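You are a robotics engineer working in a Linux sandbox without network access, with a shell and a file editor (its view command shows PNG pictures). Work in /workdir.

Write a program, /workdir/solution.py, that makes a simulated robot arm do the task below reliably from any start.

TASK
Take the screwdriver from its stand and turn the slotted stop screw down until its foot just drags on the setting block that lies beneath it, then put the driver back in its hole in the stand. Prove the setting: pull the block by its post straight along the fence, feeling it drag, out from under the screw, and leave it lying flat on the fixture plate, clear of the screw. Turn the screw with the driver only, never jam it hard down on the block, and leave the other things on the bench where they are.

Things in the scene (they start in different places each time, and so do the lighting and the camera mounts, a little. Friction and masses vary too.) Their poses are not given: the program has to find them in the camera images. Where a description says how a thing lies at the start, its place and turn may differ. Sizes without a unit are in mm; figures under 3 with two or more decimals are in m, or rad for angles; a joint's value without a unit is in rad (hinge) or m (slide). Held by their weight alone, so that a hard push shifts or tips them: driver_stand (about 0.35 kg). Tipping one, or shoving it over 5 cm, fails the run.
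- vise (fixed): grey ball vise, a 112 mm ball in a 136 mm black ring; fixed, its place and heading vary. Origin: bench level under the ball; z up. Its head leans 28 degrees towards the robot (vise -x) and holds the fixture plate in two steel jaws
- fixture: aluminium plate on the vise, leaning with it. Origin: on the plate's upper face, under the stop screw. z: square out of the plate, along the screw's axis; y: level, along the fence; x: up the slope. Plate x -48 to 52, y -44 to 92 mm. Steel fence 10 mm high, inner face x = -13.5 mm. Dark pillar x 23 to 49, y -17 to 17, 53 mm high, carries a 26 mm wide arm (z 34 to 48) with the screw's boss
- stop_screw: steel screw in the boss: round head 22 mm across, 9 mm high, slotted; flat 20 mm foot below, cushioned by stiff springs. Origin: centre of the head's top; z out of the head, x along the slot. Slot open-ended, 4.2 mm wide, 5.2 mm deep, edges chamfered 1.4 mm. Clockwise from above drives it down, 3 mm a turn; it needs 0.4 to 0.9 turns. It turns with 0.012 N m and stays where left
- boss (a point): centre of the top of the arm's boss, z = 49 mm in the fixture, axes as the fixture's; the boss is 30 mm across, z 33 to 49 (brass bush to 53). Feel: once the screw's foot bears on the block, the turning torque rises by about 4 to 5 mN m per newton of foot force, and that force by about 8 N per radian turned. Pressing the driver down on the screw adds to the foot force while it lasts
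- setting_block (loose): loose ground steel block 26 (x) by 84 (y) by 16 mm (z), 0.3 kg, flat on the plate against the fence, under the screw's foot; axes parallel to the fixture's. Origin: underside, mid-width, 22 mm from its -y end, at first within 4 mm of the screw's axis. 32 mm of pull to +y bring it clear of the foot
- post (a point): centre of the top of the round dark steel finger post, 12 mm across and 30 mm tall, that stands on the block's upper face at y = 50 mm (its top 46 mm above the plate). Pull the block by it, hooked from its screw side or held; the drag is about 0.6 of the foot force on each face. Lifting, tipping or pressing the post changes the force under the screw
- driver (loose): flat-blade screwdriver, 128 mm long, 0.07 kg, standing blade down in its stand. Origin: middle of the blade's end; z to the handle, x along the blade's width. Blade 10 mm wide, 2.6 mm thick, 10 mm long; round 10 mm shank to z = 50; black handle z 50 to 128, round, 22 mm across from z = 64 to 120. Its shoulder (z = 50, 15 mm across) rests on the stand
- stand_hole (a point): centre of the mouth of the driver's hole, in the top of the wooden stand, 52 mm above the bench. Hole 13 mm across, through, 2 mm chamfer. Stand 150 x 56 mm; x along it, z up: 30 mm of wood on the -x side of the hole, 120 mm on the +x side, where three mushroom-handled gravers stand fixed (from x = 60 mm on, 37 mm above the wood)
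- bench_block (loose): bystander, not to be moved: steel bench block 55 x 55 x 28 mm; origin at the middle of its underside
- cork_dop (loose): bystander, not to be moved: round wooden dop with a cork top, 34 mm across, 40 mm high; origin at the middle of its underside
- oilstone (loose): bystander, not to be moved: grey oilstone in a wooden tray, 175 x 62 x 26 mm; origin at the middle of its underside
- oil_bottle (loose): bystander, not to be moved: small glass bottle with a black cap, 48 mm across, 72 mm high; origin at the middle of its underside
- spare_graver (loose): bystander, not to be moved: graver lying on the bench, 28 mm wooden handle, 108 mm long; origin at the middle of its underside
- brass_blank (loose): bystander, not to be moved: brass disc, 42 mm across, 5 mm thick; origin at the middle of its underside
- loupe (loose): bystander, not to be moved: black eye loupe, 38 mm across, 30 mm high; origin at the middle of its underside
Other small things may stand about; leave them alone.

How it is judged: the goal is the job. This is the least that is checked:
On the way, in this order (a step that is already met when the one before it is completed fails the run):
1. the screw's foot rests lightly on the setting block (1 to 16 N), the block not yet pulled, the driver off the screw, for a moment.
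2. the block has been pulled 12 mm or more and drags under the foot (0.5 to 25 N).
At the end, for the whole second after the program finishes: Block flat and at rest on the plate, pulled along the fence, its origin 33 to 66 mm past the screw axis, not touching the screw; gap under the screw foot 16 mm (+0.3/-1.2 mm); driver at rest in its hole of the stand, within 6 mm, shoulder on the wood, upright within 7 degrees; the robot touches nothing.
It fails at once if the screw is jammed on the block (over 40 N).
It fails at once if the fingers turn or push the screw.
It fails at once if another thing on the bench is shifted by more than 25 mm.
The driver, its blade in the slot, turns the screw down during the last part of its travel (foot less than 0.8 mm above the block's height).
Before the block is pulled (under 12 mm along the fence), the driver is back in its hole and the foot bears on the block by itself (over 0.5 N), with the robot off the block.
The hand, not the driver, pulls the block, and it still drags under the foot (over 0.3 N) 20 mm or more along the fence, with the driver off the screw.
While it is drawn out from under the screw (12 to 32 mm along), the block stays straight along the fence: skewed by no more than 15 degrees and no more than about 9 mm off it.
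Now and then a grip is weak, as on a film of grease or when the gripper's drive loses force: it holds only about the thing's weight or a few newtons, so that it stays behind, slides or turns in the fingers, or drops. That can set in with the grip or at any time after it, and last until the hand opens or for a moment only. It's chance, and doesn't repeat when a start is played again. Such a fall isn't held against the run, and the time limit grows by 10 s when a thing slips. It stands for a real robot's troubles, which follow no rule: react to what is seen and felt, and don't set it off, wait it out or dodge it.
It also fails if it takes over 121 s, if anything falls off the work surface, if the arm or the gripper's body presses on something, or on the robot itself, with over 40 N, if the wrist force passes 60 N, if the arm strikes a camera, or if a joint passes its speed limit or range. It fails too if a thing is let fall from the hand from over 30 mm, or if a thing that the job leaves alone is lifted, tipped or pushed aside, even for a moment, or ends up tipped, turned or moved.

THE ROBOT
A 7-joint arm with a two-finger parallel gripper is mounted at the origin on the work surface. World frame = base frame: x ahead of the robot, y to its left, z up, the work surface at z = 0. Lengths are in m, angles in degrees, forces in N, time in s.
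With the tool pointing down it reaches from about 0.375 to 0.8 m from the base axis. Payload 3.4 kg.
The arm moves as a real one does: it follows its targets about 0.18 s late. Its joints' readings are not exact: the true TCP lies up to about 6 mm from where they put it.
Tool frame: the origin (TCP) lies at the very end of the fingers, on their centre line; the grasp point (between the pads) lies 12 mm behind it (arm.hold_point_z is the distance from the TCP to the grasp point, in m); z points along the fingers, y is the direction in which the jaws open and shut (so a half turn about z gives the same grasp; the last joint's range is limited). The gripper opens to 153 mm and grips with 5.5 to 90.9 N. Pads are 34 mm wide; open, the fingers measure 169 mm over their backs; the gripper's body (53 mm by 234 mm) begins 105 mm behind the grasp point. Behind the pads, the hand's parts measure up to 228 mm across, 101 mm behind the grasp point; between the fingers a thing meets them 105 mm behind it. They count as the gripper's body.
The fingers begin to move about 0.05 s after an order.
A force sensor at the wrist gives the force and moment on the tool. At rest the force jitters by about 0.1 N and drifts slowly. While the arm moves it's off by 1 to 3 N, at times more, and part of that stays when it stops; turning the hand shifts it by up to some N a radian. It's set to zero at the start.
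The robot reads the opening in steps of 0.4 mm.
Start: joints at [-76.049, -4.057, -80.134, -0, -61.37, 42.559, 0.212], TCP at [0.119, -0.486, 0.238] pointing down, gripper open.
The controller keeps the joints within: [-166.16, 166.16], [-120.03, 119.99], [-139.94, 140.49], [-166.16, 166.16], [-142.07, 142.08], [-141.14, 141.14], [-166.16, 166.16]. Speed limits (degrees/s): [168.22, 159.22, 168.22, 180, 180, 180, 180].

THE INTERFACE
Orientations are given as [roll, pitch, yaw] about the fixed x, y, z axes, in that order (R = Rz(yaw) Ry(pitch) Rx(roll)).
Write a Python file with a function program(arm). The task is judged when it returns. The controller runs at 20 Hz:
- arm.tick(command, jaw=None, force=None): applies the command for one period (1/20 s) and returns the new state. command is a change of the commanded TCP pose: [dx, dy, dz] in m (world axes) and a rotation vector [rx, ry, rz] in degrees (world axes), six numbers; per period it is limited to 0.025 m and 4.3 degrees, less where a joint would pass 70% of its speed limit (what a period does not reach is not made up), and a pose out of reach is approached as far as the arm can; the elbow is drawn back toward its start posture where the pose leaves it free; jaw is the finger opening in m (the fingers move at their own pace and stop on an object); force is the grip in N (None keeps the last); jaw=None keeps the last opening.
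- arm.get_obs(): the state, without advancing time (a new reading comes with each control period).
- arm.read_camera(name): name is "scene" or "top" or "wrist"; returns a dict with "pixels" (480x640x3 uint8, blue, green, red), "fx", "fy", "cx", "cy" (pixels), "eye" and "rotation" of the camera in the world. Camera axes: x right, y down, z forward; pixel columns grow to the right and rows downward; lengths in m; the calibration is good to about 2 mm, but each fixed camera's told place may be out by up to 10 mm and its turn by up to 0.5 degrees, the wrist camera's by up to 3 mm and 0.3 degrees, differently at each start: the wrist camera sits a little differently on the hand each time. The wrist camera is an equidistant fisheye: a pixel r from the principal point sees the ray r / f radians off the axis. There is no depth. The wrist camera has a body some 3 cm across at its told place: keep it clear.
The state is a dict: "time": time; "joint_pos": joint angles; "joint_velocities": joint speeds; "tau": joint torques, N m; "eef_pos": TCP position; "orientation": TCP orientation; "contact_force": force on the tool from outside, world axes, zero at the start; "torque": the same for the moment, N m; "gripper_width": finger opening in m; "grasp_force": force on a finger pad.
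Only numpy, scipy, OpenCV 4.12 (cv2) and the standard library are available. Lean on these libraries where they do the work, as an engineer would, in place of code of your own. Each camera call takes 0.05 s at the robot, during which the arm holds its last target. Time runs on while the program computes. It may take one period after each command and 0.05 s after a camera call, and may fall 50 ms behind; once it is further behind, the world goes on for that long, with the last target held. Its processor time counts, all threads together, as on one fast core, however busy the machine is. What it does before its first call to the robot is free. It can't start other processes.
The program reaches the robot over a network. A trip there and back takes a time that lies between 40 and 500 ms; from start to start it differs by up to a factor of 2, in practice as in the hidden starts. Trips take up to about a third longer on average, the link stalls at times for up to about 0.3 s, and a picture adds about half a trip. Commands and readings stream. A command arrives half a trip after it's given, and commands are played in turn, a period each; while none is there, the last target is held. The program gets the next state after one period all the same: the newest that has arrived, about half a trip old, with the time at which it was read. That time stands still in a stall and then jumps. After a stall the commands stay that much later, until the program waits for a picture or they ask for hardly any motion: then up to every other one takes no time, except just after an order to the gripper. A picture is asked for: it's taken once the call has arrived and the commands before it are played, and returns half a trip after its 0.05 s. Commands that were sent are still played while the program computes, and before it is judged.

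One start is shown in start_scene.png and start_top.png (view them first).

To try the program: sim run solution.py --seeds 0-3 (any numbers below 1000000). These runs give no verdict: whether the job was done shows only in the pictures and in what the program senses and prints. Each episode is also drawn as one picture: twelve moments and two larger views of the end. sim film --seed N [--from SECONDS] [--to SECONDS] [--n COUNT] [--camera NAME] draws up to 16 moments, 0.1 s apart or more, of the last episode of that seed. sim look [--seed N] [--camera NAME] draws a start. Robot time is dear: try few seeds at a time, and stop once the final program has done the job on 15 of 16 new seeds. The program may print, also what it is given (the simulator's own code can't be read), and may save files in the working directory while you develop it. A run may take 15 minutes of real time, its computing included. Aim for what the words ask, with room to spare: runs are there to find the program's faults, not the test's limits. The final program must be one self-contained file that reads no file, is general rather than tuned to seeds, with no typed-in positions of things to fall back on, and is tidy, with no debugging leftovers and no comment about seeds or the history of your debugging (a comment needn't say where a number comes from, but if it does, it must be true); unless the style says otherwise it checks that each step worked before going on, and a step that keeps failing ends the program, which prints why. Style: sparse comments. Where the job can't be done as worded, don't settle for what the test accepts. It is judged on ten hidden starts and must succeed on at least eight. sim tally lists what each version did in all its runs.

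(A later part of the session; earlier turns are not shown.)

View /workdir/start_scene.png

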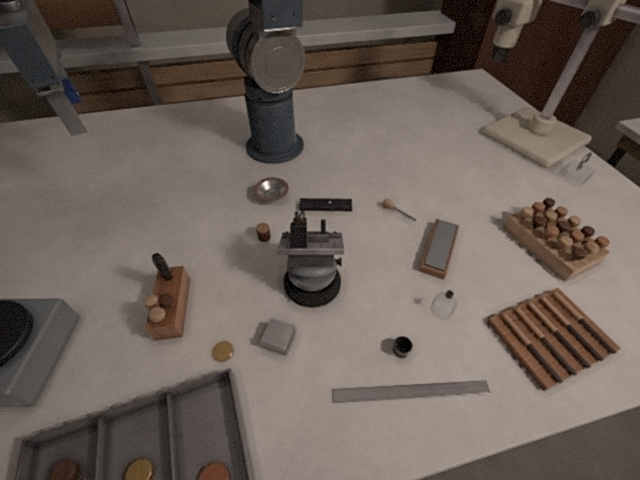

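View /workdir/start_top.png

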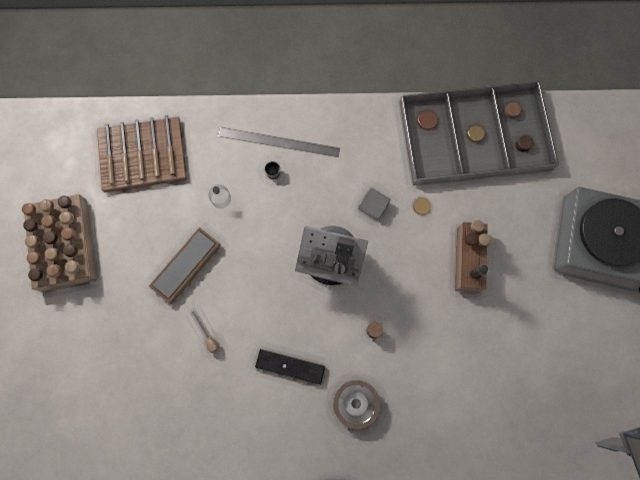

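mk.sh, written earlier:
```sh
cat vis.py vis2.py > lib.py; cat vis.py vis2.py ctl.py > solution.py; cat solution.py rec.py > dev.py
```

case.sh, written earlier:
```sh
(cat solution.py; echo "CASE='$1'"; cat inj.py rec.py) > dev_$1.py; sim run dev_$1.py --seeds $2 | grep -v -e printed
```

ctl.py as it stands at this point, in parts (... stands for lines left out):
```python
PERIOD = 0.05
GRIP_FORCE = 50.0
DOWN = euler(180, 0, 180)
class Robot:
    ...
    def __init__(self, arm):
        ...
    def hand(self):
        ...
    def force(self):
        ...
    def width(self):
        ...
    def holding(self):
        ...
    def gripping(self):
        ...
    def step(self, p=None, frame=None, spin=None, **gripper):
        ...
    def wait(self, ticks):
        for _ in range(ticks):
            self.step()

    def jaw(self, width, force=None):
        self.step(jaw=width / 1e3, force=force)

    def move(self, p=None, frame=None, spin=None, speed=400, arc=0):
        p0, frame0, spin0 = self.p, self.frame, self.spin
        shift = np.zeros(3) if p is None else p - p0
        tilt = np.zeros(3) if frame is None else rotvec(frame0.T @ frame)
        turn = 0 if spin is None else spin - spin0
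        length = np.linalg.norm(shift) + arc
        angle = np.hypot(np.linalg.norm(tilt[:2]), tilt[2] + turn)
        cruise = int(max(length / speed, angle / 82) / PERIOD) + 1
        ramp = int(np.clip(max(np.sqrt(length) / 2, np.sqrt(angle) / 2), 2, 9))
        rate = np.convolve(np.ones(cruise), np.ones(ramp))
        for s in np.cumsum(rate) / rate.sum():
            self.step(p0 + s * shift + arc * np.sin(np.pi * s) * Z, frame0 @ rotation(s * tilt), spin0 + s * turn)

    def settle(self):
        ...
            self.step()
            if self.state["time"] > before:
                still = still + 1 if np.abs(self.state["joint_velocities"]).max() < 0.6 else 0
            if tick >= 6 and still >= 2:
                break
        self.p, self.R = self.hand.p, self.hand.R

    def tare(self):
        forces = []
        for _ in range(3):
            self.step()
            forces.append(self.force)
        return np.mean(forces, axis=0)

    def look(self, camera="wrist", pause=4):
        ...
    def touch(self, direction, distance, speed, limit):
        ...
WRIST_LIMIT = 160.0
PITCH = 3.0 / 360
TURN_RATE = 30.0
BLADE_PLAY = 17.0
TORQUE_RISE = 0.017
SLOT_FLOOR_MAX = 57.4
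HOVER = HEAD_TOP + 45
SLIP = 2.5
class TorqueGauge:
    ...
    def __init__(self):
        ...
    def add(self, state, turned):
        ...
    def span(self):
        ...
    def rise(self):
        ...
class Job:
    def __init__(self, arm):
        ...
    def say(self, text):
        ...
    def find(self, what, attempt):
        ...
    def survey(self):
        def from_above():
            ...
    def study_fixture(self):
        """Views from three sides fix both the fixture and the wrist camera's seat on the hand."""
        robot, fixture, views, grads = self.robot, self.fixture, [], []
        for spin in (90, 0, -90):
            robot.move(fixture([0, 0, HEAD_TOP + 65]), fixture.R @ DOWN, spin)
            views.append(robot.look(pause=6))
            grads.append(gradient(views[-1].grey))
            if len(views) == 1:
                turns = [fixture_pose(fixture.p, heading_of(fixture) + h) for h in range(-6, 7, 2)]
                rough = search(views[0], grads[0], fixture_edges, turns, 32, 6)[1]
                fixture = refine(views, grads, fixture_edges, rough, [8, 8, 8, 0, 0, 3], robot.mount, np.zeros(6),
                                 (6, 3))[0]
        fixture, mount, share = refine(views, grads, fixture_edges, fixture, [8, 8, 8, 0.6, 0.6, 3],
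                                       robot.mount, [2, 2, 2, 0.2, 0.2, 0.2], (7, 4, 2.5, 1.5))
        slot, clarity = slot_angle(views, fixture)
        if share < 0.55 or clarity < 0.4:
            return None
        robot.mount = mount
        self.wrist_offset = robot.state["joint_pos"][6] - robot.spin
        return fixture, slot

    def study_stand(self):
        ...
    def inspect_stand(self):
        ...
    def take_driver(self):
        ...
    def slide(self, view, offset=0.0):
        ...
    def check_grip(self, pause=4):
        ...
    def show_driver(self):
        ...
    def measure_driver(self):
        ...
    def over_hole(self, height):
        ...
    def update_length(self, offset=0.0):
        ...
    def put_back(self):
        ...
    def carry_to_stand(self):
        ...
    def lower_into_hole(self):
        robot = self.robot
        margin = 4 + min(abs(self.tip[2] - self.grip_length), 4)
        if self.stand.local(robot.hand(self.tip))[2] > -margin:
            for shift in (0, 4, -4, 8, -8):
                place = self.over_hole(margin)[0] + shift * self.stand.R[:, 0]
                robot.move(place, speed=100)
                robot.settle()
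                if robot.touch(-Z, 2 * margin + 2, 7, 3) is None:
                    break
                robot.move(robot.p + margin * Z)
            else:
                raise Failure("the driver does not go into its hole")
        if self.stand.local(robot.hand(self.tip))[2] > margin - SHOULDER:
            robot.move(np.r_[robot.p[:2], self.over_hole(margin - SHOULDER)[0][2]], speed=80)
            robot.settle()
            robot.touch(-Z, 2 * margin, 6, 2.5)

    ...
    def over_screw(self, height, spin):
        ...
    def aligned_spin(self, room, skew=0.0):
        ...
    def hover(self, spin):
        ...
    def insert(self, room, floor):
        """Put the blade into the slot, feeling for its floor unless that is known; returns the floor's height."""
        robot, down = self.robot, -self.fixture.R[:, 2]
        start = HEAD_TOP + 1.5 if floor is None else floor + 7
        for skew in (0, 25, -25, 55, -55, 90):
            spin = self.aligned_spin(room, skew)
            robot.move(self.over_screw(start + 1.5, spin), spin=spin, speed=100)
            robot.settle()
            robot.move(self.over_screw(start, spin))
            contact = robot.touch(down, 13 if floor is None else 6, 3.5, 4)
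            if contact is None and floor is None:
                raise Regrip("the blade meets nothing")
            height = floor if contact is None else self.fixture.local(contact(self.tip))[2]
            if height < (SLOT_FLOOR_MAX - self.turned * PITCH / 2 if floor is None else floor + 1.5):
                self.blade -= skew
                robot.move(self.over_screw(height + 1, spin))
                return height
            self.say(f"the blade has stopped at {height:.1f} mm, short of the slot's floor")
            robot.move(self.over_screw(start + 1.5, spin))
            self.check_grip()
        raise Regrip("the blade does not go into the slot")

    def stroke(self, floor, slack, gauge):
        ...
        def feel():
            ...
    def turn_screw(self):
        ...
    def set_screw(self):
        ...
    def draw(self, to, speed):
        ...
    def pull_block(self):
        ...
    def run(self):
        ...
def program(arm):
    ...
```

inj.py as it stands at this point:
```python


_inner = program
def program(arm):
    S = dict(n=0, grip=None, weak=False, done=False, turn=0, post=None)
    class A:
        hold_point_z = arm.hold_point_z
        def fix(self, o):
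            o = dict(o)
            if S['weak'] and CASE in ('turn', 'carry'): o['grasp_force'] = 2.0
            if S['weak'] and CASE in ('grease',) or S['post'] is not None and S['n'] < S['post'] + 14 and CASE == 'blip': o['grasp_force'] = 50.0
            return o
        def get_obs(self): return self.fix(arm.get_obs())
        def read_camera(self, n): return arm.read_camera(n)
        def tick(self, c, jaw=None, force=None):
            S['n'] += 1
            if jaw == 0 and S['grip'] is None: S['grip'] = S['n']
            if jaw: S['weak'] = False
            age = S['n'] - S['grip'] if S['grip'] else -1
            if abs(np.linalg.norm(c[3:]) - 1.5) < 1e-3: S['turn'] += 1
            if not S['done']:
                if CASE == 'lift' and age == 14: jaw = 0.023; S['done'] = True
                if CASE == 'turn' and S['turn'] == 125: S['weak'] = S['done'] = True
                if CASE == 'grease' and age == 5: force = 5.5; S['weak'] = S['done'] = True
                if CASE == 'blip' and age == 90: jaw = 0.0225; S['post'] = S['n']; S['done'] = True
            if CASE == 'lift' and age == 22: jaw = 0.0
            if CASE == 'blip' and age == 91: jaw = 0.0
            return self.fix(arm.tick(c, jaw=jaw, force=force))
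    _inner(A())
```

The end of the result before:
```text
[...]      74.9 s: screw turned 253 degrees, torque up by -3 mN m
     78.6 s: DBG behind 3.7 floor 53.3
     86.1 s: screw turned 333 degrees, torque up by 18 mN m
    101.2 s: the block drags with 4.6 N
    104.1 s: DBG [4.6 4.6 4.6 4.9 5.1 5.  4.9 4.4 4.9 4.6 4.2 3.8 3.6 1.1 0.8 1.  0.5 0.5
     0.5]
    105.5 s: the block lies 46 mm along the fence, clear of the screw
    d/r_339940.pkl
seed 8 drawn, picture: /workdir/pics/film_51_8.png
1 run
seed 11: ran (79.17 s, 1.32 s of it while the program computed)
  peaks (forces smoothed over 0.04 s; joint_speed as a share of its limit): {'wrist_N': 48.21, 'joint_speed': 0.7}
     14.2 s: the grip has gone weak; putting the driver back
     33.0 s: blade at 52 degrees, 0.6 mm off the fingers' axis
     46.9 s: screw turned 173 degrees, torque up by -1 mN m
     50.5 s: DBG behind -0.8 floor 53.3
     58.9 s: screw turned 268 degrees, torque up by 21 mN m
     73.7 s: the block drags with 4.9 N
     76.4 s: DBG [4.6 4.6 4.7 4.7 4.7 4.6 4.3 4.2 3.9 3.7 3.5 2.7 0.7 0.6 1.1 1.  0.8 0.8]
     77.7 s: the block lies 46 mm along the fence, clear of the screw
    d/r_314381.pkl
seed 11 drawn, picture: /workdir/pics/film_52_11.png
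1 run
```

```bash
cd /workdir; cat > dump.py <<'E'
import pickle,numpy as np,sys
np.set_printoptions(precision=1,suppress=True,linewidth=200)
log,pics=pickle.load(open(sys.argv[1],'rb'));a,b,k=float(sys.argv[2]),float(sys.argv[3]),int(sys.argv[4]);P={p[3]:p[0] for p in pics}
lim=np.array([168,159,168,180,180,180,180])
for i,(o,c,kw) in enumerate(log):
    if a<o['time']<b and (i%k==0 or kw.get('jaw') is not None or i in P): print(round(o['time'],2),o['eef_pos']*1e3,'w',round(o['gripper_width']*1e3,1),'g',round(o['grasp_force'],1),o['contact_force'],c[:3]*1e3,kw if kw.get('jaw') is not None else '',P.get(i,''))
V=np.array([np.abs(l[0]['joint_velocities'])/lim for l in log]);i,j=np.unravel_index(V.argmax(),V.shape);print('vmax',V.max(),log[i][0]['time'],'joint',j+1,log[i][0]['joint_pos'])
F=np.array([np.linalg.norm(l[0]['contact_force']) for l in log]);print('fmax',F.max(),log[F.argmax()][0]['time'])
E
python3 dump.py d/r_314381.pkl 12 22 2; python3 dump.py d/r_346783.pkl 0 0 2; sim film --seed 11 --from 13 --to 21 --n 12
```

```text
12.04 [ 455.4 -234.2   83.2] w 27.0 g 0.0 [1.1 0.8 0.3] [0. 0. 0.]  
12.14 [ 455.3 -234.1   83.2] w 21.2 g 50.0 [1.3 0.5 0.6] [0. 0. 0.]  
12.23 [ 455.3 -234.1   83.2] w 21.2 g 50.0 [1.3 0.4 0.8] [0. 0. 0.]  
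12.65 [ 455.1 -234.    83.2] w 21.2 g 50.0 [1.4 0.5 1.4] [-0.   0.   1.8]  wrist
12.75 [ 455.1 -234.    83.2] w 21.2 g 50.0 [1.6 0.3 1.5] [-0.   0.   5.4]  
12.85 [ 455.1 -234.    83.2] w 21.2 g 50.0 [1.6 0.4 1.2] [-0.   0.   7.2]  
12.95 [ 454.2 -233.6   83.8] w 21.2 g 50.0 [ 1.2  0.4 -1.4] [-0.   0.   7.2]  
13.05 [ 453.2 -233.    89.1] w 21.2 g 50.0 [ 1.6  0.2 -1.8] [-0.   0.   7.2]  
13.15 [ 453.7 -233.3  101.4] w 21.2 g 50.0 [ 0.8  0.3 -0.9] [-0.   0.   3.6]  
13.25 [ 455.4 -234.1  116.8] w 21.2 g 50.0 [-0.1  1.3  0.3] [0. 0. 0.]  
13.35 [ 455.9 -234.4  131.4] w 21.2 g 50.0 [ 0.7  1.  -0.6] [0. 0. 0.]  
13.76 [ 454.5 -233.7  147. ] w 21.2 g 50.0 [ 1.2  0.5 -0.7] [1.3 0.3 1.8]  wrist
13.86 [ 454.4 -233.6  147. ] w 21.2 g 50.0 [ 1.1  0.6 -0.8] [3.8 0.9 5.3]  
13.96 [ 454.3 -233.6  147. ] w 21.2 g 50.0 [ 1.3  0.6 -0.9] [6.3 1.4 8.9]  
14.06 [ 454.8 -233.6  148. ] w 21.2 g 50.0 [ 0.5  0.4 -1.1] [ 8.9  2.  12.4]  
14.16 [ 458.9 -232.4  153.8] w 21.2 g 50.0 [ 0.1  0.1 -2.1] [11.4  2.6 16. ]  
14.26 [ 468.3 -230.2  166.9] w 21.6 g 10.6 [ 0.9  0.4 -1.9] [0. 0. 0.]  
14.67 [ 522.8 -219.6  244.7] w 21.6 g 10.3 [0.9 0.6 1.3] [-1.3 -0.3  2.6]  wrist
14.77 [ 522.1 -218.7  243. ] w 21.6 g 10.3 [ 0.6  0.6 -0.4] [-3.8 -0.8  7.3]  
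14.87 [ 521.8 -218.3  241.5] w 21.6 g 10.3 [ 0.7  0.8 -0.6] [-6.3 -1.4  7.7]  
14.97 [ 520.4 -217.6  242.9] w 21.6 g 10.3 [ 1.7  0.7 -1.4] [-7.6 -1.7 -4.7]  
15.07 [ 515.3 -217.6  251.1] w 21.6 g 10.3 [ 0.6  1.3 -1.8] [ -7.6  -1.7 -21.1]  
15.17 [ 508.  -220.7  265.8] w 21.6 g 10.3 [0.5 0.4 0.5] [ -5.1  -1.1 -20.5]  
15.27 [ 499.5 -226.   273.6] w 21.6 g 10.3 [0.5 0.6 3.6] [ -2.5  -0.6 -11.1]  
15.37 [ 488.5 -231.   257.6] w 21.6 g 10.3 [0.3 0.4 2.8] [0. 0. 0.]  
15.78 [ 455.1 -233.1  164.7] w 21.6 g 10.3 [ 1.3  0.  -0.8] [ 0.   0.  -2.2]  wrist
15.88 [ 457.  -234.4  166.2] w 21.6 g 10.3 [ 1.3  0.1 -0. ] [ 0.   0.  -4.3]  
15.97 [ 457.  -234.6  166. ] w 21.6 g 10.3 [ 1.1  0.7 -0.2] [ 0.   0.  -4.3]  
16.07 [ 456.9 -234.7  163.6] w 21.6 g 10.3 [1.1 0.8 0.4] [ 0.   0.  -2.2]  
16.18 [ 456.4 -234.5  157.2] w 21.6 g 10.3 [1.6 0.6 0.6] [0. 0. 0.]  
16.27 [ 455.1 -233.9  147.8] w 21.6 g 10.3 [ 1.6  0.2 -0.6] [0. 0. 0.]  
16.38 [ 453.6 -233.2  139.5] w 21.6 g 10.3 [ 1.4  0.9 -1.3] [0. 0. 0.]  
16.48 [ 453.4 -233.   136.4] w 21.6 g 10.3 [ 0.5  0.5 -1.2] [0. 0. 0.]  
16.57 [ 454.4 -233.6  136.6] w 21.6 g 10.3 [ 1.1  0.4 -0.6] [0. 0. 0.]  
16.68 [ 454.8 -233.8  136.8] w 21.6 g 10.3 [ 1.   0.6 -0.3] [0. 0. 0.]  
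16.77 [ 454.8 -233.9  136.8] w 21.6 g 10.3 [ 1.   0.5 -0.4] [0. 0. 0.]  
16.88 [ 454.9 -233.9  136.8] w 21.6 g 10.3 [ 1.   0.6 -0.6] [ 0.   0.  -0.3]  
16.98 [ 455.1 -234.   137.1] w 21.6 g 10.3 [ 1.2  0.6 -0.5] [ 0.   0.  -0.3]  
17.07 [ 455.1 -234.   137.1] w 21.6 g 10.3 [ 1.   0.5 -0.4] [ 0.   0.  -0.3]  
17.18 [ 455.  -233.9  136.6] w 21.6 g 10.3 [ 1.   0.1 -0.5] [ 0.   0.  -0.4]  
17.27 [ 454.8 -233.8  135.9] w 21.6 g 10.3 [ 0.9  0.4 -0.7] [ 0.   0.  -0.3]  
17.38 [ 454.8 -233.8  135.2] w 21.6 g 10.3 [ 0.8  0.5 -0.6] [ 0.   0.  -0.3]  
17.48 [ 454.8 -233.9  134.7] w 21.6 g 10.3 [ 1.2  0.5 -0.6] [ 0.   0.  -0.3]  
17.52 [ 454.9 -233.9  134.4] w 21.6 g 10.3 [ 1.5  0.4 -0.7] [ 0.   0.  -0.3] {'jaw': 0.0225, 'force': None} 
17.57 [ 454.9 -233.9  134. ] w 21.6 g 10.3 [ 1.4  0.6 -0.6] [ 0.   0.  -0.3] {'jaw': 0.0, 'force': None} 
17.68 [ 454.8 -233.9  133.2] w 21.6 g 10.3 [ 1.6  0.4 -0.6] [ 0.   0.  -0.4]  
17.77 [ 454.8 -233.8  132.3] w 21.2 g 50.3 [ 0.8  0.7 -0.8] [ 0.   0.  -0.3]  
17.88 [ 454.7 -233.8  131.5] w 21.2 g 50.0 [ 1.1  0.4 -0.3] [ 0.   0.  -0.3]  
17.98 [ 454.7 -233.8  130.8] w 21.2 g 50.0 [ 1.1  0.5 -0.4] [ 0.   0.  -0.3]  
18.07 [ 454.7 -233.8  130.1] w 21.2 g 50.0 [ 1.1  0.5 -0.5] [ 0.   0.  -0.3]  
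18.18 [ 454.7 -233.8  129.4] w 21.2 g 50.0 [ 1.1  0.4 -0.5] [ 0.   0.  -0.3]  
18.27 [ 454.7 -233.8  128.7] w 21.2 g 50.0 [ 1.2  0.6 -0.5] [0. 0. 0.]  
18.38 [ 454.7 -233.8  128. ] w 21.2 g 50.0 [ 1.1  0.5 -0.4] [0. 0. 0.]  
18.48 [ 454.7 -233.8  127.3] w 21.2 g 50.0 [ 1.1  0.6 -0.5] [0. 0. 0.]  
18.57 [ 454.6 -233.7  126.9] w 21.2 g 50.0 [ 1.   0.6 -0.5] [0. 0. 0.]  
18.67 [ 454.7 -233.8  126.8] w 21.2 g 50.0 [ 1.2  0.6 -0.5] [0. 0. 0.]  
18.77 [ 454.7 -233.8  126.8] w 21.2 g 50.0 [ 1.2  0.8 -0.3] [ 0.   0.  -1.3]  
18.88 [ 454.8 -233.8  126.8] w 21.2 g 50.0 [ 1.1  0.6 -0.4] [ 0.  0. -4.]  
18.98 [ 454.8 -233.8  126.8] w 21.2 g 50.0 [ 1.   0.7 -0.3] [ 0.  0. -4.]  
19.07 [ 455.2 -234.1  126. ] w 21.2 g 50.0 [ 1.   0.6 -0.1] [ 0.  0. -4.]  
19.18 [ 455.7 -234.3  122. ] w 21.2 g 50.0 [1.5 0.6 0.7] [ 0.  0. -4.]  
19.27 [ 455.  -234.   114.5] w 21.2 g 50.0 [ 1.1  0.5 -0.1] [ 0.   0.  -2.6]  
19.38 [ 454.2 -233.6  106. ] w 21.2 g 50.0 [ 0.8  0.5 -0.4] [0. 0. 0.]  
19.48 [ 454.1 -233.5   98. ] w 21.2 g 50.0 [ 1.   0.4 -0.9] [0. 0. 0.]  
19.57 [ 454.  -233.5   91.6] w 21.2 g 50.0 [-2.7  3.7 46.1] [0. 0. 0.]  
19.68 [ 454.8 -233.8   91.4] w 21.2 g 50.0 [-3.6  6.4 38.8] [0. 0. 0.]  
19.77 [ 454.9 -233.9   91.4] w 21.2 g 50.0 [-4.8  7.3 41.3] [0. 0. 0.]  
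19.88 [ 454.9 -233.9   91.3] w 21.2 g 50.0 [-5.5  7.7 43.8] [ 0.   0.  -0.3]  
19.98 [ 455.  -233.9   91.3] w 21.2 g 50.0 [-5.7  7.9 44.4] [0.  0.  1.1]  
20.02 [ 455.  -233.9   91.3] w 21.2 g 50.0 [-5.8  7.9 44.8] [0. 0. 0.] {'jaw': 0.045, 'force': None} 
20.07 [ 455.  -233.9   91.3] w 21.2 g 50.0 [-5.8  8.  45.1] [0. 0. 0.]  
20.17 [ 455.  -233.9   91.3] w 21.2 g 50.0 [-6.2  8.3 47.5] [0. 0. 0.]  
20.27 [ 456.8 -234.8   89.6] w 30.2 g 0.0 [ 1.7  0.3 -0.7] [0. 0. 0.]  
20.32 [ 455.8 -234.4   88.2] w 38.9 g 0.0 [ 0.5  0.8 -0.3] [0. 0. 0.] {'jaw': 0.07, 'force': None} 
20.38 [ 455.  -234.    87.2] w 42.8 g 0.0 [1.1 0.3 0. ] [ 0.  -0.   2.4]  
20.48 [ 454.7 -233.8   86.8] w 44.6 g 0.0 [1.2 0.3 0.3] [ 0.  -0.   7.1]  
20.57 [ 454.5 -233.7   86.8] w 54.0 g 0.0 [1.2 0.3 0.1] [ 0.  -0.1  9.5]  
20.68 [ 453.7 -233.3   88.1] w 67.7 g 0.0 [ 1.   0.5 -1. ] [ 0.  -0.1  9.5]  
20.77 [ 452.7 -232.8   95.8] w 69.8 g 0.0 [ 0.6  0.7 -1.5] [ 0.  -0.   4.7]  
20.88 [ 453.9 -233.4  112.1] w 69.8 g 0.0 [ 0.4  0.1 -0.9] [0. 0. 0.]  
20.98 [ 456.3 -234.6  132. ] w 69.8 g 0.0 [0.4 0.5 1. ] [0. 0. 0.]  
21.07 [ 458.1 -235.5  147.6] w 69.8 g 0.0 [ 1.  -0.1  1.6] [0. 0. 0.]  
21.54 [ 454.4 -233.8  153. ] w 69.8 g 0.0 [1.2 0.5 0. ] [0. 0. 0.] {'jaw': 0.036, 'force': None} wrist
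21.64 [ 454.5 -233.9  153.2] w 69.8 g 0.0 [ 0.9  0.4 -0.1] [-0.3  0.2 -7.6]  
21.74 [ 454.8 -234.   153.5] w 67.3 g 0.0 [1.1 0.5 0.1] [0. 0. 0.]  
21.84 [ 455.  -234.1  153. ] w 49.3 g 0.0 [0.3 0.4 1.5] [0. 0. 0.]  
21.94 [ 455.6 -234.4  146.7] w 37.8 g 0.0 [1.6 0.6 0.6] [0. 0. 0.]  
vmax 0.6970402685247233 2.9667 joint 1 [  -9.4  -54.5 -116.    -2.   -78.7   19.3   88.6]
fmax 48.65455781059028 20.1667
vmax 0.6607542624345882 62.2417 joint 7 [  2.9 -25.3 -93.7  -4.3 -63.4  29.2  62.3]
fmax 20.08918867564373 69.4083
picture: /workdir/pics/part_0_11.png
```

```bash
cd /workdir; python3 - <<'E'
s=open('ctl.py').read()
def rep(a,b,n=1):
    global s
    assert s.count(a)==n,(a,s.count(a))
    s=s.replace(a,b)
rep("speed=400, arc=0):","speed=350, arch=False):")
rep("        length = np.linalg.norm(shift) + arc\n","        arc = 0.2 * np.linalg.norm(shift[:2]) if arch else 0.0\n        length = np.linalg.norm(shift) + arc\n")
rep("angle / 82","angle / 78")
s=s.replace("arc=70","arch=True").replace("arc=40","arch=True")
rep('''    def tare(self):''','''    def reach(self, p, **how):
        """Move, and make up what the arm has fallen short."""
        self.move(p, **how)
        self.settle()
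        self.move(p, speed=50)

    def tare(self):''')
rep('''                place = self.over_hole(margin)[0] + shift * self.stand.R[:, 0]
                robot.move(place, speed=100)
                robot.settle()
''','''                robot.reach(self.over_hole(margin)[0] + shift * self.stand.R[:, 0], speed=100)
''')
rep('''            robot.move(np.r_[robot.p[:2], self.over_hole(margin - SHOULDER)[0][2]], speed=80)
''','''            # With a light grip the handle slides in the pads should its shoulder land early.
            robot.jaw(0, 12)
            robot.move(np.r_[robot.p[:2], self.over_hole(margin - SHOULDER)[0][2]], speed=80)
''')
rep('''            robot.move(fixture([0, 0, HEAD_TOP + 65]), fixture.R @ DOWN, spin)
            views.append(robot.look(pause=6))
''','''            robot.move(fixture([0, 0, HEAD_TOP + 65]), fixture.R @ DOWN, spin, speed=280)
            robot.settle()
            views.append(robot.look(pause=0))
''')
rep('''        robot.move(fixture([0, POST_Y, 85]), fixture.R @ DOWN, 0, arch=True)
        start = self.find("the block", lambda: block_travel(robot.look(), fixture))
''','''        robot.move(fixture([0, POST_Y, 85]), fixture.R @ DOWN, 0, arch=True)
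        robot.settle()
        start = self.find("the block", lambda: block_travel(robot.look(pause=0), fixture))
''')
rep('''            robot.move(self.over_screw(start + 1.5, spin), spin=spin, speed=100)
            robot.settle()
            robot.move(self.over_screw(start, spin))
''','''            robot.reach(self.over_screw(start, spin), spin=spin, speed=100)
''')
rep("start = HEAD_TOP + 1.5 if floor is None else floor + 7","start = HEAD_TOP + 2.5 if floor is None else floor + 7.5")
rep("13 if floor is None else 6, 3.5","14 if floor is None else 6.5, 3.5")
rep("robot.move(self.over_screw(start + 1.5, spin))","robot.move(self.over_screw(start, spin))")
open('ctl.py','w').write(s)
s=open('inj.py').read()
s=s.replace("            if not S['done']:","            if CASE == 'early' and S['turn'] == 70 and not S['done']: globals()['TORQUE_RISE'] = -1; S['done'] = True\n            if CASE == 'early' and jaw: globals()['TORQUE_RISE'] = 0.017\n            if not S['done']:")
s=s.replace("if jaw == 0 and S['grip'] is None","if jaw == 0 and force == 12 and S['weak'] and CASE == 'grease': force = None\n            if jaw == 0 and S['grip'] is None")
open('inj.py','w').write(s)
E
sh mk.sh; sh case.sh blip 12; sh case.sh grease 13; sh case.sh early 14
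```

```text
seed 12: ran (30.67 s, 1.04 s of it while the program computed)
  peaks (forces smoothed over 0.04 s; joint_speed as a share of its limit): {'wrist_N': 5.42, 'joint_speed': 0.43}
     17.7 s: the grip has gone weak; putting the driver back
     29.2 s: giving up: the driver is not in its stand
    d/r_325973.pkl
seed 12 drawn, picture: /workdir/pics/film_53_12.png
1 run
seed 13: ran (73.34 s, 1.18 s of it while the program computed)
  peaks (forces smoothed over 0.04 s; joint_speed as a share of its limit): {'wrist_N': 12.15, 'joint_speed': 0.61}
     24.7 s: blade at 10 degrees, 0.2 mm off the fingers' axis
     38.6 s: screw turned 173 degrees, torque up by -0 mN m
     42.5 s: DBG behind 5.8 floor 53.5
     51.4 s: screw turned 287 degrees, torque up by 20 mN m
     67.9 s: the block drags with 6.0 N
     70.6 s: DBG [5.9 5.9 6.1 6.2 6.3 5.9 5.8 5.8 5.6 5.4 5.2 5.  0.8 0.8 1.1 1.1 1.1 1.1]
     72.0 s: the block lies 46 mm along the fence, clear of the screw
    d/r_344600.pkl
seed 13 drawn, picture: /workdir/pics/film_54_13.png
1 run
seed 14: stopped at 121.01 s: out of time (121.01 s, 1.68 s of it while the program computed)
  peaks (forces smoothed over 0.04 s; joint_speed as a share of its limit): {'wrist_N': 19.56, 'joint_speed': 0.43}
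     18.0 s: the grip has gone weak; putting the driver back
     40.4 s: blade at -24 degrees, 1.1 mm off the fingers' axis
     51.3 s: screw turned 90 degrees, torque up by 4 mN m
     69.2 s: the block drags with 1.1 N
     86.6 s: blade at -24 degrees, 0.2 mm off the fingers' axis
    103.0 s: screw turned 232 degrees, torque up by 2 mN m
    107.0 s: DBG behind 1.9 floor 53.5
    115.8 s: screw turned 342 degrees, torque up by 23 mN m
    d/r_340169.pkl
seed 14 drawn, picture: /workdir/pics/film_55_14.png
1 run
```

```bash
cd /workdir; python3 dump.py d/r_340169.pkl 17 33 8
```

View /workdir/pics/film_53_12.png

```text
17.52 [ 420.  -287.5   85.1] w 21.2 g 50.0 [ 1.1 -0.3  4.1] [-0.   0.   2.4]  wrist
17.77 [ 420.  -287.5   85.1] w 21.2 g 50.0 [ 1.2 -0.5  5.1] [-0.1  0.1  7.1]  
18.18 [ 419.  -286.8  111.2] w 21.6 g 22.8 [ 0.6  0.3 -1.1] [0. 0. 0.]  
18.57 [ 419.5 -287.2  146.2] w 21.6 g 22.8 [-0.   0.4 -1. ] [0. 0. 0.]  
19.32 [ 418.5 -286.6  145.9] w 21.6 g 22.8 [ 0.3 -0.1 -0.8] [ 0.4 -0.2 -1.7]  wrist
19.47 [ 418.6 -286.6  145.9] w 21.6 g 22.8 [ 0.2 -0.  -0.8] [0. 0. 0.]  
19.87 [ 420.1 -287.7  142.2] w 21.6 g 22.8 [ 0.4  0.1 -1.1] [0. 0. 0.]  
20.26 [ 420.  -287.7  139.5] w 21.6 g 22.8 [ 0.1  0.1 -0.7] [0. 0. 0.]  
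20.66 [ 420.6 -287.8  139.5] w 21.6 g 22.8 [ 0.3  0.2 -0.8] [ 0.   0.  -0.3]  
21.07 [ 420.6 -287.7  137.5] w 21.6 g 22.8 [ 0.3  0.1 -0.7] [ 0.   0.  -0.3]  
21.47 [ 420.5 -287.7  134.6] w 21.6 g 22.8 [ 0.2 -0.  -0.9] [ 0.   0.  -0.4]  
21.87 [ 420.5 -287.7  131.8] w 21.6 g 22.8 [ 0.2 -0.1 -0.8] [0. 0. 0.]  
22.27 [ 420.5 -287.7  129.4] w 21.6 g 22.8 [ 0.1  0.1 -0.7] [0. 0. 0.]  
22.32 [ 420.5 -287.7  129.3] w 21.6 g 22.8 [ 0.1  0.1 -0.8] [0. 0. 0.] {'jaw': 0.0, 'force': 12} 
22.67 [ 420.6 -287.7  129.3] w 21.6 g 12.0 [ 0.2  0.1 -0.8] [ 0.  0. -4.]  
23.06 [ 420.4 -287.6  111.1] w 21.6 g 12.0 [-0.1  0.2 -1.1] [0. 0. 0.]  
23.47 [ 420.1 -287.4   89.5] w 21.6 g 12.0 [ 0.   0.1 -0.9] [0. 0. 0.]  
23.87 [ 420.7 -287.8   89.6] w 21.6 g 12.0 [ 0.2  0.1 -0.7] [ 0.   0.  -0.3]  
24.27 [ 420.8 -287.9   88.9] w 21.6 g 12.0 [ 0.3  0.2 -0.9] [ 0.   0.  -0.3]  
24.67 [ 420.6 -287.6   86.5] w 21.6 g 12.0 [ 0.3 -0.2 -0.7] [ 0.   0.  -0.3]  
24.92 [ 420.8 -287.7   85.6] w 21.6 g 12.0 [-0.8  1.   7. ] [0. 0. 0.] {'jaw': 0.045, 'force': None} 
25.07 [ 421.  -287.9   85.5] w 21.6 g 12.0 [-1.7  1.8 14.9] [0. 0. 0.]  
25.36 [ 421.2 -288.    85.1] w 41.0 g 0.0 [ 0.2  0.1 -0.3] [0. 0. 0.] {'jaw': 0.07, 'force': None} 
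25.47 [ 420.9 -287.8   85.1] w 44.6 g 0.0 [ 0.2 -0.2 -0.3] [-0.1  0.   4.6]  
25.86 [ 419.5 -286.9   87.6] w 68.4 g 0.0 [ 0.2  0.2 -0.8] [-0.1  0.   4.6]  
26.82 [ 418.4 -286.5  158. ] w 69.8 g 0.0 [ 0.2  0.  -0.2] [0. 0. 0.] {'jaw': 0.036, 'force': None} wrist
27.22 [ 418.9 -286.8  158.6] w 54.7 g 0.0 [-0.   0.1  0.5] [0. 0. 0.]  
27.62 [ 418.3 -286.4  143.5] w 36.0 g 0.0 [ 0.4  0.2 -0.2] [0. 0. 0.]  
28.02 [ 419.1 -286.9  144.1] w 36.0 g 0.0 [ 0.  -0.  -0.1] [ 0. -0. -6.]  
28.42 [ 419.6 -287.3  124.3] w 36.0 g 0.0 [-0.6 -0.2 -0.5] [0. 0. 0.]  
28.82 [ 417.9 -286.3   85.3] w 36.0 g 0.0 [ 0.1 -0.1 -0.6] [0. 0. 0.]  
29.07 [ 419.4 -287.4   85.1] w 36.0 g 0.0 [ 0.2  0.  -0.1] [0. 0. 0.] {'jaw': 0.0, 'force': 50.0} 
29.22 [ 419.5 -287.4   85.1] w 36.0 g 0.0 [ 0.3 -0.   0. ] [0. 0. 0.]  
30.12 [ 419.6 -287.5   85. ] w 21.2 g 50.0 [0.3 0.7 5.5] [-0.   0.   1.8]  wrist
30.52 [ 419.3 -287.3   85.3] w 21.2 g 50.0 [ 0.8 -0.2 -0.8] [-0.   0.   7.2]  
31.42 [ 418.6 -286.6  148.4] w 21.2 g 50.0 [ 0.2  0.1 -1.2] [1.1 0.8 1.4]  wrist
31.82 [ 419.1 -286.1  149.1] w 21.2 g 50.0 [ 0.2 -0.1 -1.7] [ 9.7  7.5 12.2]  
32.22 [ 457.2 -257.5  196.6] w 21.2 g 50.0 [ 1.1 -1.1 -2.3] [ 9.7  7.5 12.2]  
32.62 [ 532.9 -198.8  291.8] w 21.2 g 50.0 [-0.2 -0.5 -0.5] [ 9.7  7.5 12.2]  
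vmax 0.4257200473102231 105.9833 joint 7 [   1.1  -29.9 -102.     5.3  -59.7   20.2    9.1]
fmax 20.039376702871806 25.1667
```

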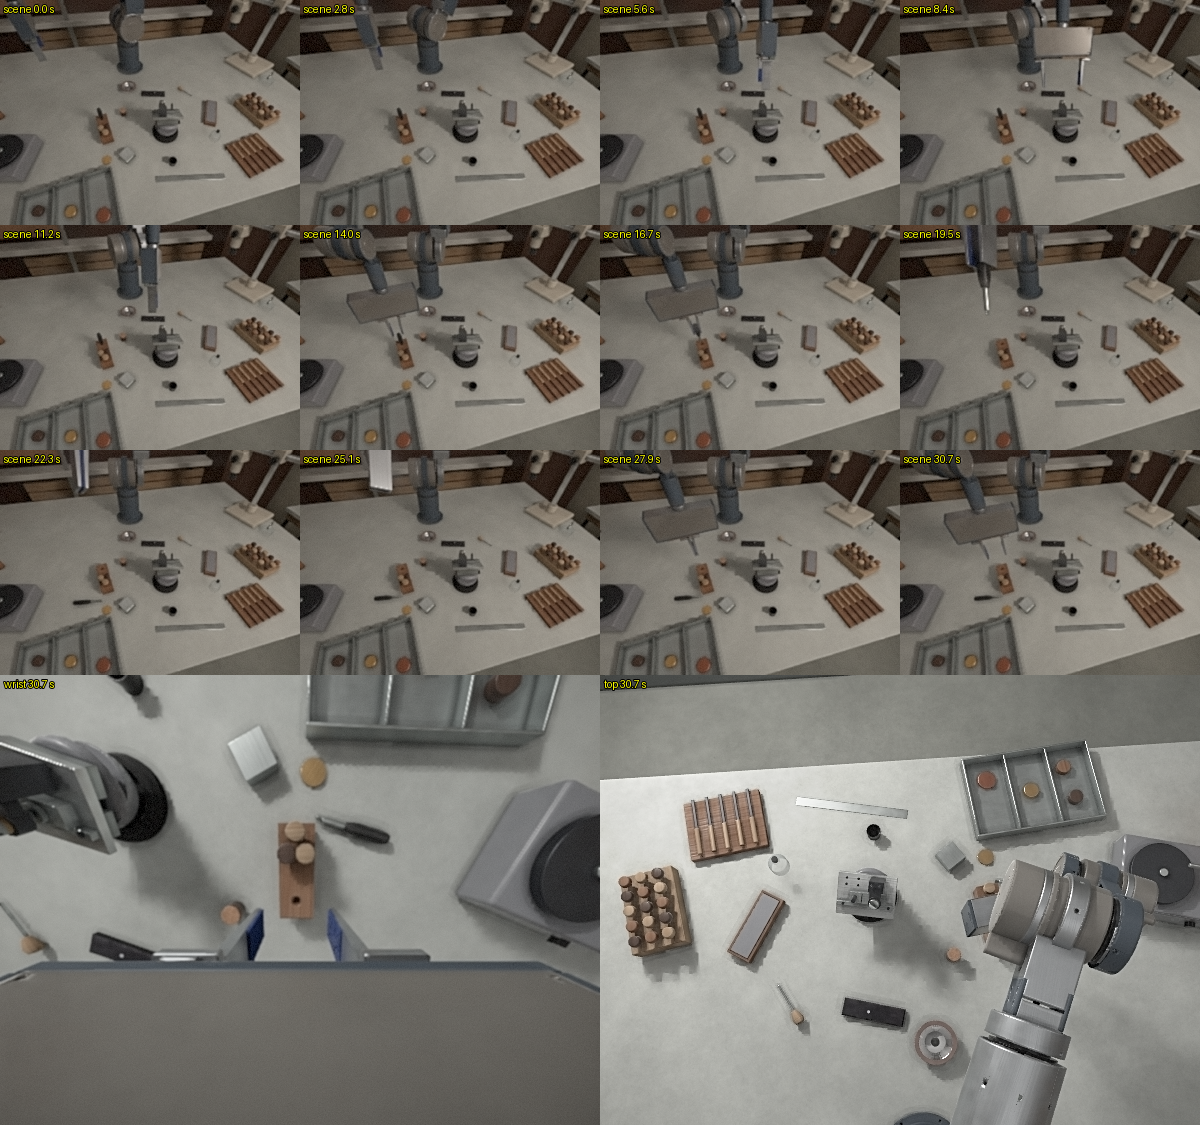

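```bash
cd /workdir; python3 dump.py d/r_325973.pkl 15 24 4; python3 -c "
import pickle,numpy as np
np.set_printoptions(precision=2,suppress=True,linewidth=200)
log,pics=pickle.load(open('d/r_325973.pkl','rb'));print([round(p[2]['time'],1) for p in pics])
for o,c,k in log[pics[2][3]-42:pics[2][3]:2]:print(o['time'],o['joint_velocities'],o['eef_pos']*1e3,o['orientation'])"
```

```text
15.13 [ 505.  -224.7   86.6] w 21.2 g 50.0 [ 0.4 -0.3  1.4] [0. 0. 0.]  
15.7 [ 504.9 -224.7   86.5] w 21.2 g 50.0 [ 1.1 -1.2  5.3] [-0.   0.   1.8]  wrist
15.9 [ 504.9 -224.7   86.5] w 21.2 g 50.0 [ 1.  -1.   5.5] [-0.1  0.   7.1]  
16.1 [ 503.  -223.8   89.3] w 21.2 g 50.0 [ 1.4 -0.8 -2. ] [-0.1  0.   7.1]  
16.3 [ 504.  -224.3  114.1] w 21.2 g 50.0 [ 0.3 -0.5 -0.3] [0. 0. 0.]  
16.86 [ 503.7 -224.1  149.7] w 21.2 g 50.0 [ 0.5 -0.5 -0.3] [1.  0.3 1.6]  wrist
17.06 [ 503.5 -224.1  149.7] w 21.2 g 50.0 [ 0.6 -0.5 -0.4] [4.8 1.3 8.1]  
17.26 [ 505.6 -223.6  153.4] w 21.2 g 50.0 [ 0.2 -0.9 -1.9] [ 8.6  2.3 14.6]  
17.46 [ 520.8 -219.7  179.7] w 21.2 g 50.0 [-0.6 -1.1 -1.1] [ 8.6  2.3 14.6]  
17.66 [ 549.5 -212.2  229.2] w 21.2 g 50.0 [-0.8 -1.  -1.3] [ 8.6  2.3 14.6]  
18.23 [ 622.2 -192.7  355.5] w 21.2 g 50.0 [ 0.4 -0.2 -0.1] [1.2 0.3 2.1]  wrist
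18.43 [ 622.5 -192.7  353.1] w 21.2 g 50.0 [ 0.1 -0.6 -0.5] [ 6.   1.7 10.6]  
18.62 [ 626.3 -191.9  358.1] w 21.2 g 50.0 [-0.3 -1.3 -1.8] [ 8.3  2.3 14.8]  
18.82 [ 645.9 -186.4  392. ] w 21.2 g 50.0 [-0.1  0.9 -1. ] [ 8.3  2.3 14.8]  
19.02 [ 677.4 -177.9  448.8] w 21.2 g 50.0 [ 0.4 -0.7 -1.1] [4.8 1.3 8.5]  
19.23 [ 709.9 -168.5  508.5] w 21.2 g 50.0 [ 0.1 -0.2 -0.2] [0. 0. 0.]  
19.42 [ 732.5 -161.2  549.6] w 21.2 g 50.0 [ 1.1 -0.3  0.3] [0. 0. 0.]  
19.62 [ 739.5 -159.5  561.1] w 21.2 g 50.0 [ 0.3 -0.4 -0.9] [0. 0. 0.]  
20.09 [ 740.3 -160.3  561.5] w 21.2 g 50.0 [ 0.1 -0.3 -0.9] [0. 0. 0.]  scene
20.19 [ 740.4 -160.2  561.8] w 21.2 g 50.0 [ 0.3 -0.3 -0.6] [0. 0. 0.]  
20.39 [ 740.5 -160.1  562.1] w 21.2 g 50.0 [ 0.3 -0.1 -0.6] [0. 0. 0.]  
20.59 [ 740.5 -160.1  562.1] w 21.2 g 50.0 [ 0.3 -0.3 -0.8] [0. 0. 0.]  
20.74 [ 740.5 -160.1  562.1] w 21.2 g 50.0 [ 0.2 -1.  -0.2] [0. 0. 0.] {'jaw': 0.0225, 'force': None} 
21.16 [ 740.6 -160.1  562.4] w 22.3 g 0.0 [ 0.3 -0.5  0.1] [0. 0. 0.] {'jaw': 0.0, 'force': None} scene
21.36 [ 740.6 -160.1  562.4] w 22.3 g 0.0 [ 0.4 -0.4  0.2] [0. 0. 0.]  
21.55 [ 740.6 -160.2  562.4] w 1.4 g 0.0 [ 0.2 -0.8 -0.1] [0. 0. 0.]  
21.76 [ 740.6 -160.2  562.4] w 0.4 g 0.0 [ 0.1 -1.  -0.1] [0. 0. 0.]  
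22.22 [ 740.7 -160.1  562.4] w 0.4 g 0.0 [ 0.8 -0.3  0.6] [0. 0. 0.]  scene
22.32 [ 740.7 -160.1  562.3] w 0.4 g 0.0 [ 0.4 -0.5  0.5] [0. 0. 0.]  
22.52 [ 740.7 -160.1  562.3] w 0.4 g 0.0 [ 0.7 -0.9  0.1] [0. 0. 0.]  
22.72 [ 740.7 -160.1  562.3] w 0.4 g 0.0 [ 0.7 -0.7  0. ] [0. 0. 0.]  
23.27 [ 740.7 -160.1  562.3] w 0.4 g 0.0 [ 0.8 -0.4  0.7] [0. 0. 0.]  scene
23.48 [ 740.7 -160.1  562.3] w 0.4 g 0.0 [ 0.9 -0.3  0.4] [0. 0. 0.]  
23.68 [ 740.6 -160.1  562.3] w 0.4 g 0.0 [ 1.1 -0.7  0.3] [0. 0. 0.]  
23.88 [ 740.6 -160.2  562.3] w 0.4 g 0.0 [0.9 0.7 1.5] [0. 0. 0.]  
vmax 0.4285459467147384 6.7833 joint 7 [  21.8  -28.9 -106.6  -14.8  -61.2   17.3   52.4]
fmax 5.750133349226863 15.75
[0.3, 1.3, 5.3, 7.9, 10.4, 12.6, 15.7, 16.8, 18.2, 20.0, 21.1, 22.2, 23.2, 24.3, 25.4, 27.9, 29.2]
2.9167 [ 37.29 -23.47 -15.83   1.69  -6.58 -12.36  47.7 ] [ 282.63 -258.81  238.57] [169.08   2.44  93.25]
3.0167 [ 41.37 -20.95 -14.23   0.    -5.   -12.61  50.81] [ 298.74 -236.6   238.56] [167.96   2.51  92.21]
3.1167 [ 45.52 -18.21 -12.61  -3.21  -2.98 -12.71  53.95] [ 315.27 -213.93  238.63] [166.8   2.5  91.2]
3.2167 [ 49.67 -14.99 -10.85  -6.48  -0.91 -12.61  57.  ] [ 331.21 -191.78  238.6 ] [165.69   2.51  90.16]
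3.3167 [ 53.42 -11.44  -9.09  -9.66   0.01 -12.24  59.6 ] [ 346.98 -169.45  238.49] [164.61   2.46  89.14]
3.4167 [ 56.55  -7.46  -7.33 -12.85   3.55 -11.83  61.96] [ 362.54 -147.03  238.27] [163.55   2.38  88.13]
3.5167 [ 58.73  -3.36  -5.52 -16.02   5.77 -10.84  63.46] [ 378.52 -124.88  238.25] [162.44   2.29  87.11]
3.6167 [ 59.66   0.63  -3.62 -18.63   8.01  -9.61  64.16] [ 394.45 -102.68  238.24] [161.34   2.18  86.11]
3.7167 [ 59.2    4.92  -1.84 -20.77  10.13  -8.18  64.08] [410.46 -80.47 238.6 ] [160.18   2.03  85.12]
3.8167 [ 57.56   9.59   0.08 -22.2   12.03  -6.41  63.04] [426.45 -58.23 238.77] [159.06   1.85  84.14]
3.9167 [ 54.77  13.73   1.39 -22.9   13.59  -4.71  61.37] [442.19 -35.96 238.22] [158.     1.64  83.16]
4.0167 [ 51.1   17.6    3.75 -23.18  15.19  -3.05  59.22] [457.94 -13.73 237.76] [156.95   1.41  82.18]
4.1167 [ 47.02  21.08   6.02 -22.99  16.47  -1.33  56.62] [473.96   8.49 237.8 ] [155.85   1.15  81.21]
4.2167 [ 40.68  22.98   7.65 -21.05  16.17  -0.03  49.96] [489.66  30.46 237.85] [154.77   0.89  80.33]
4.3167 [ 31.16  20.94   7.63 -16.9   13.7   -0.01  39.75] [503.53  50.4  237.72] [153.82   0.62  79.62]
4.4167 [ 21.3   16.33   6.42 -12.32  10.26   0.96  28.45] [514.51  66.13 237.62] [153.05   0.38  79.06]
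4.5167 [12.34 10.42  4.34 -7.48  6.39  0.83 17.3 ] [521.76  76.66 237.48] [152.56   0.22  78.65]
4.6167 [ 4.29  4.41  2.16 -3.46  2.99  0.86  7.65] [525.76  81.83 237.59] [152.28   0.13  78.36]
4.7167 [ 0.34  1.07  0.85 -1.45  1.19  0.41  2.89] [527.65  82.54 238.28] [152.12   0.07  78.1 ]
4.8167 [-0.02  0.42  0.48 -0.49  0.52  0.13  1.16] [528.6   82.19 239.03] [152.01   0.03  77.93]
4.9167 [-0.02  0.54  0.32 -0.21  0.18  0.07  0.36] [529.05  82.1  239.28] [151.98   0.02  77.88]
```

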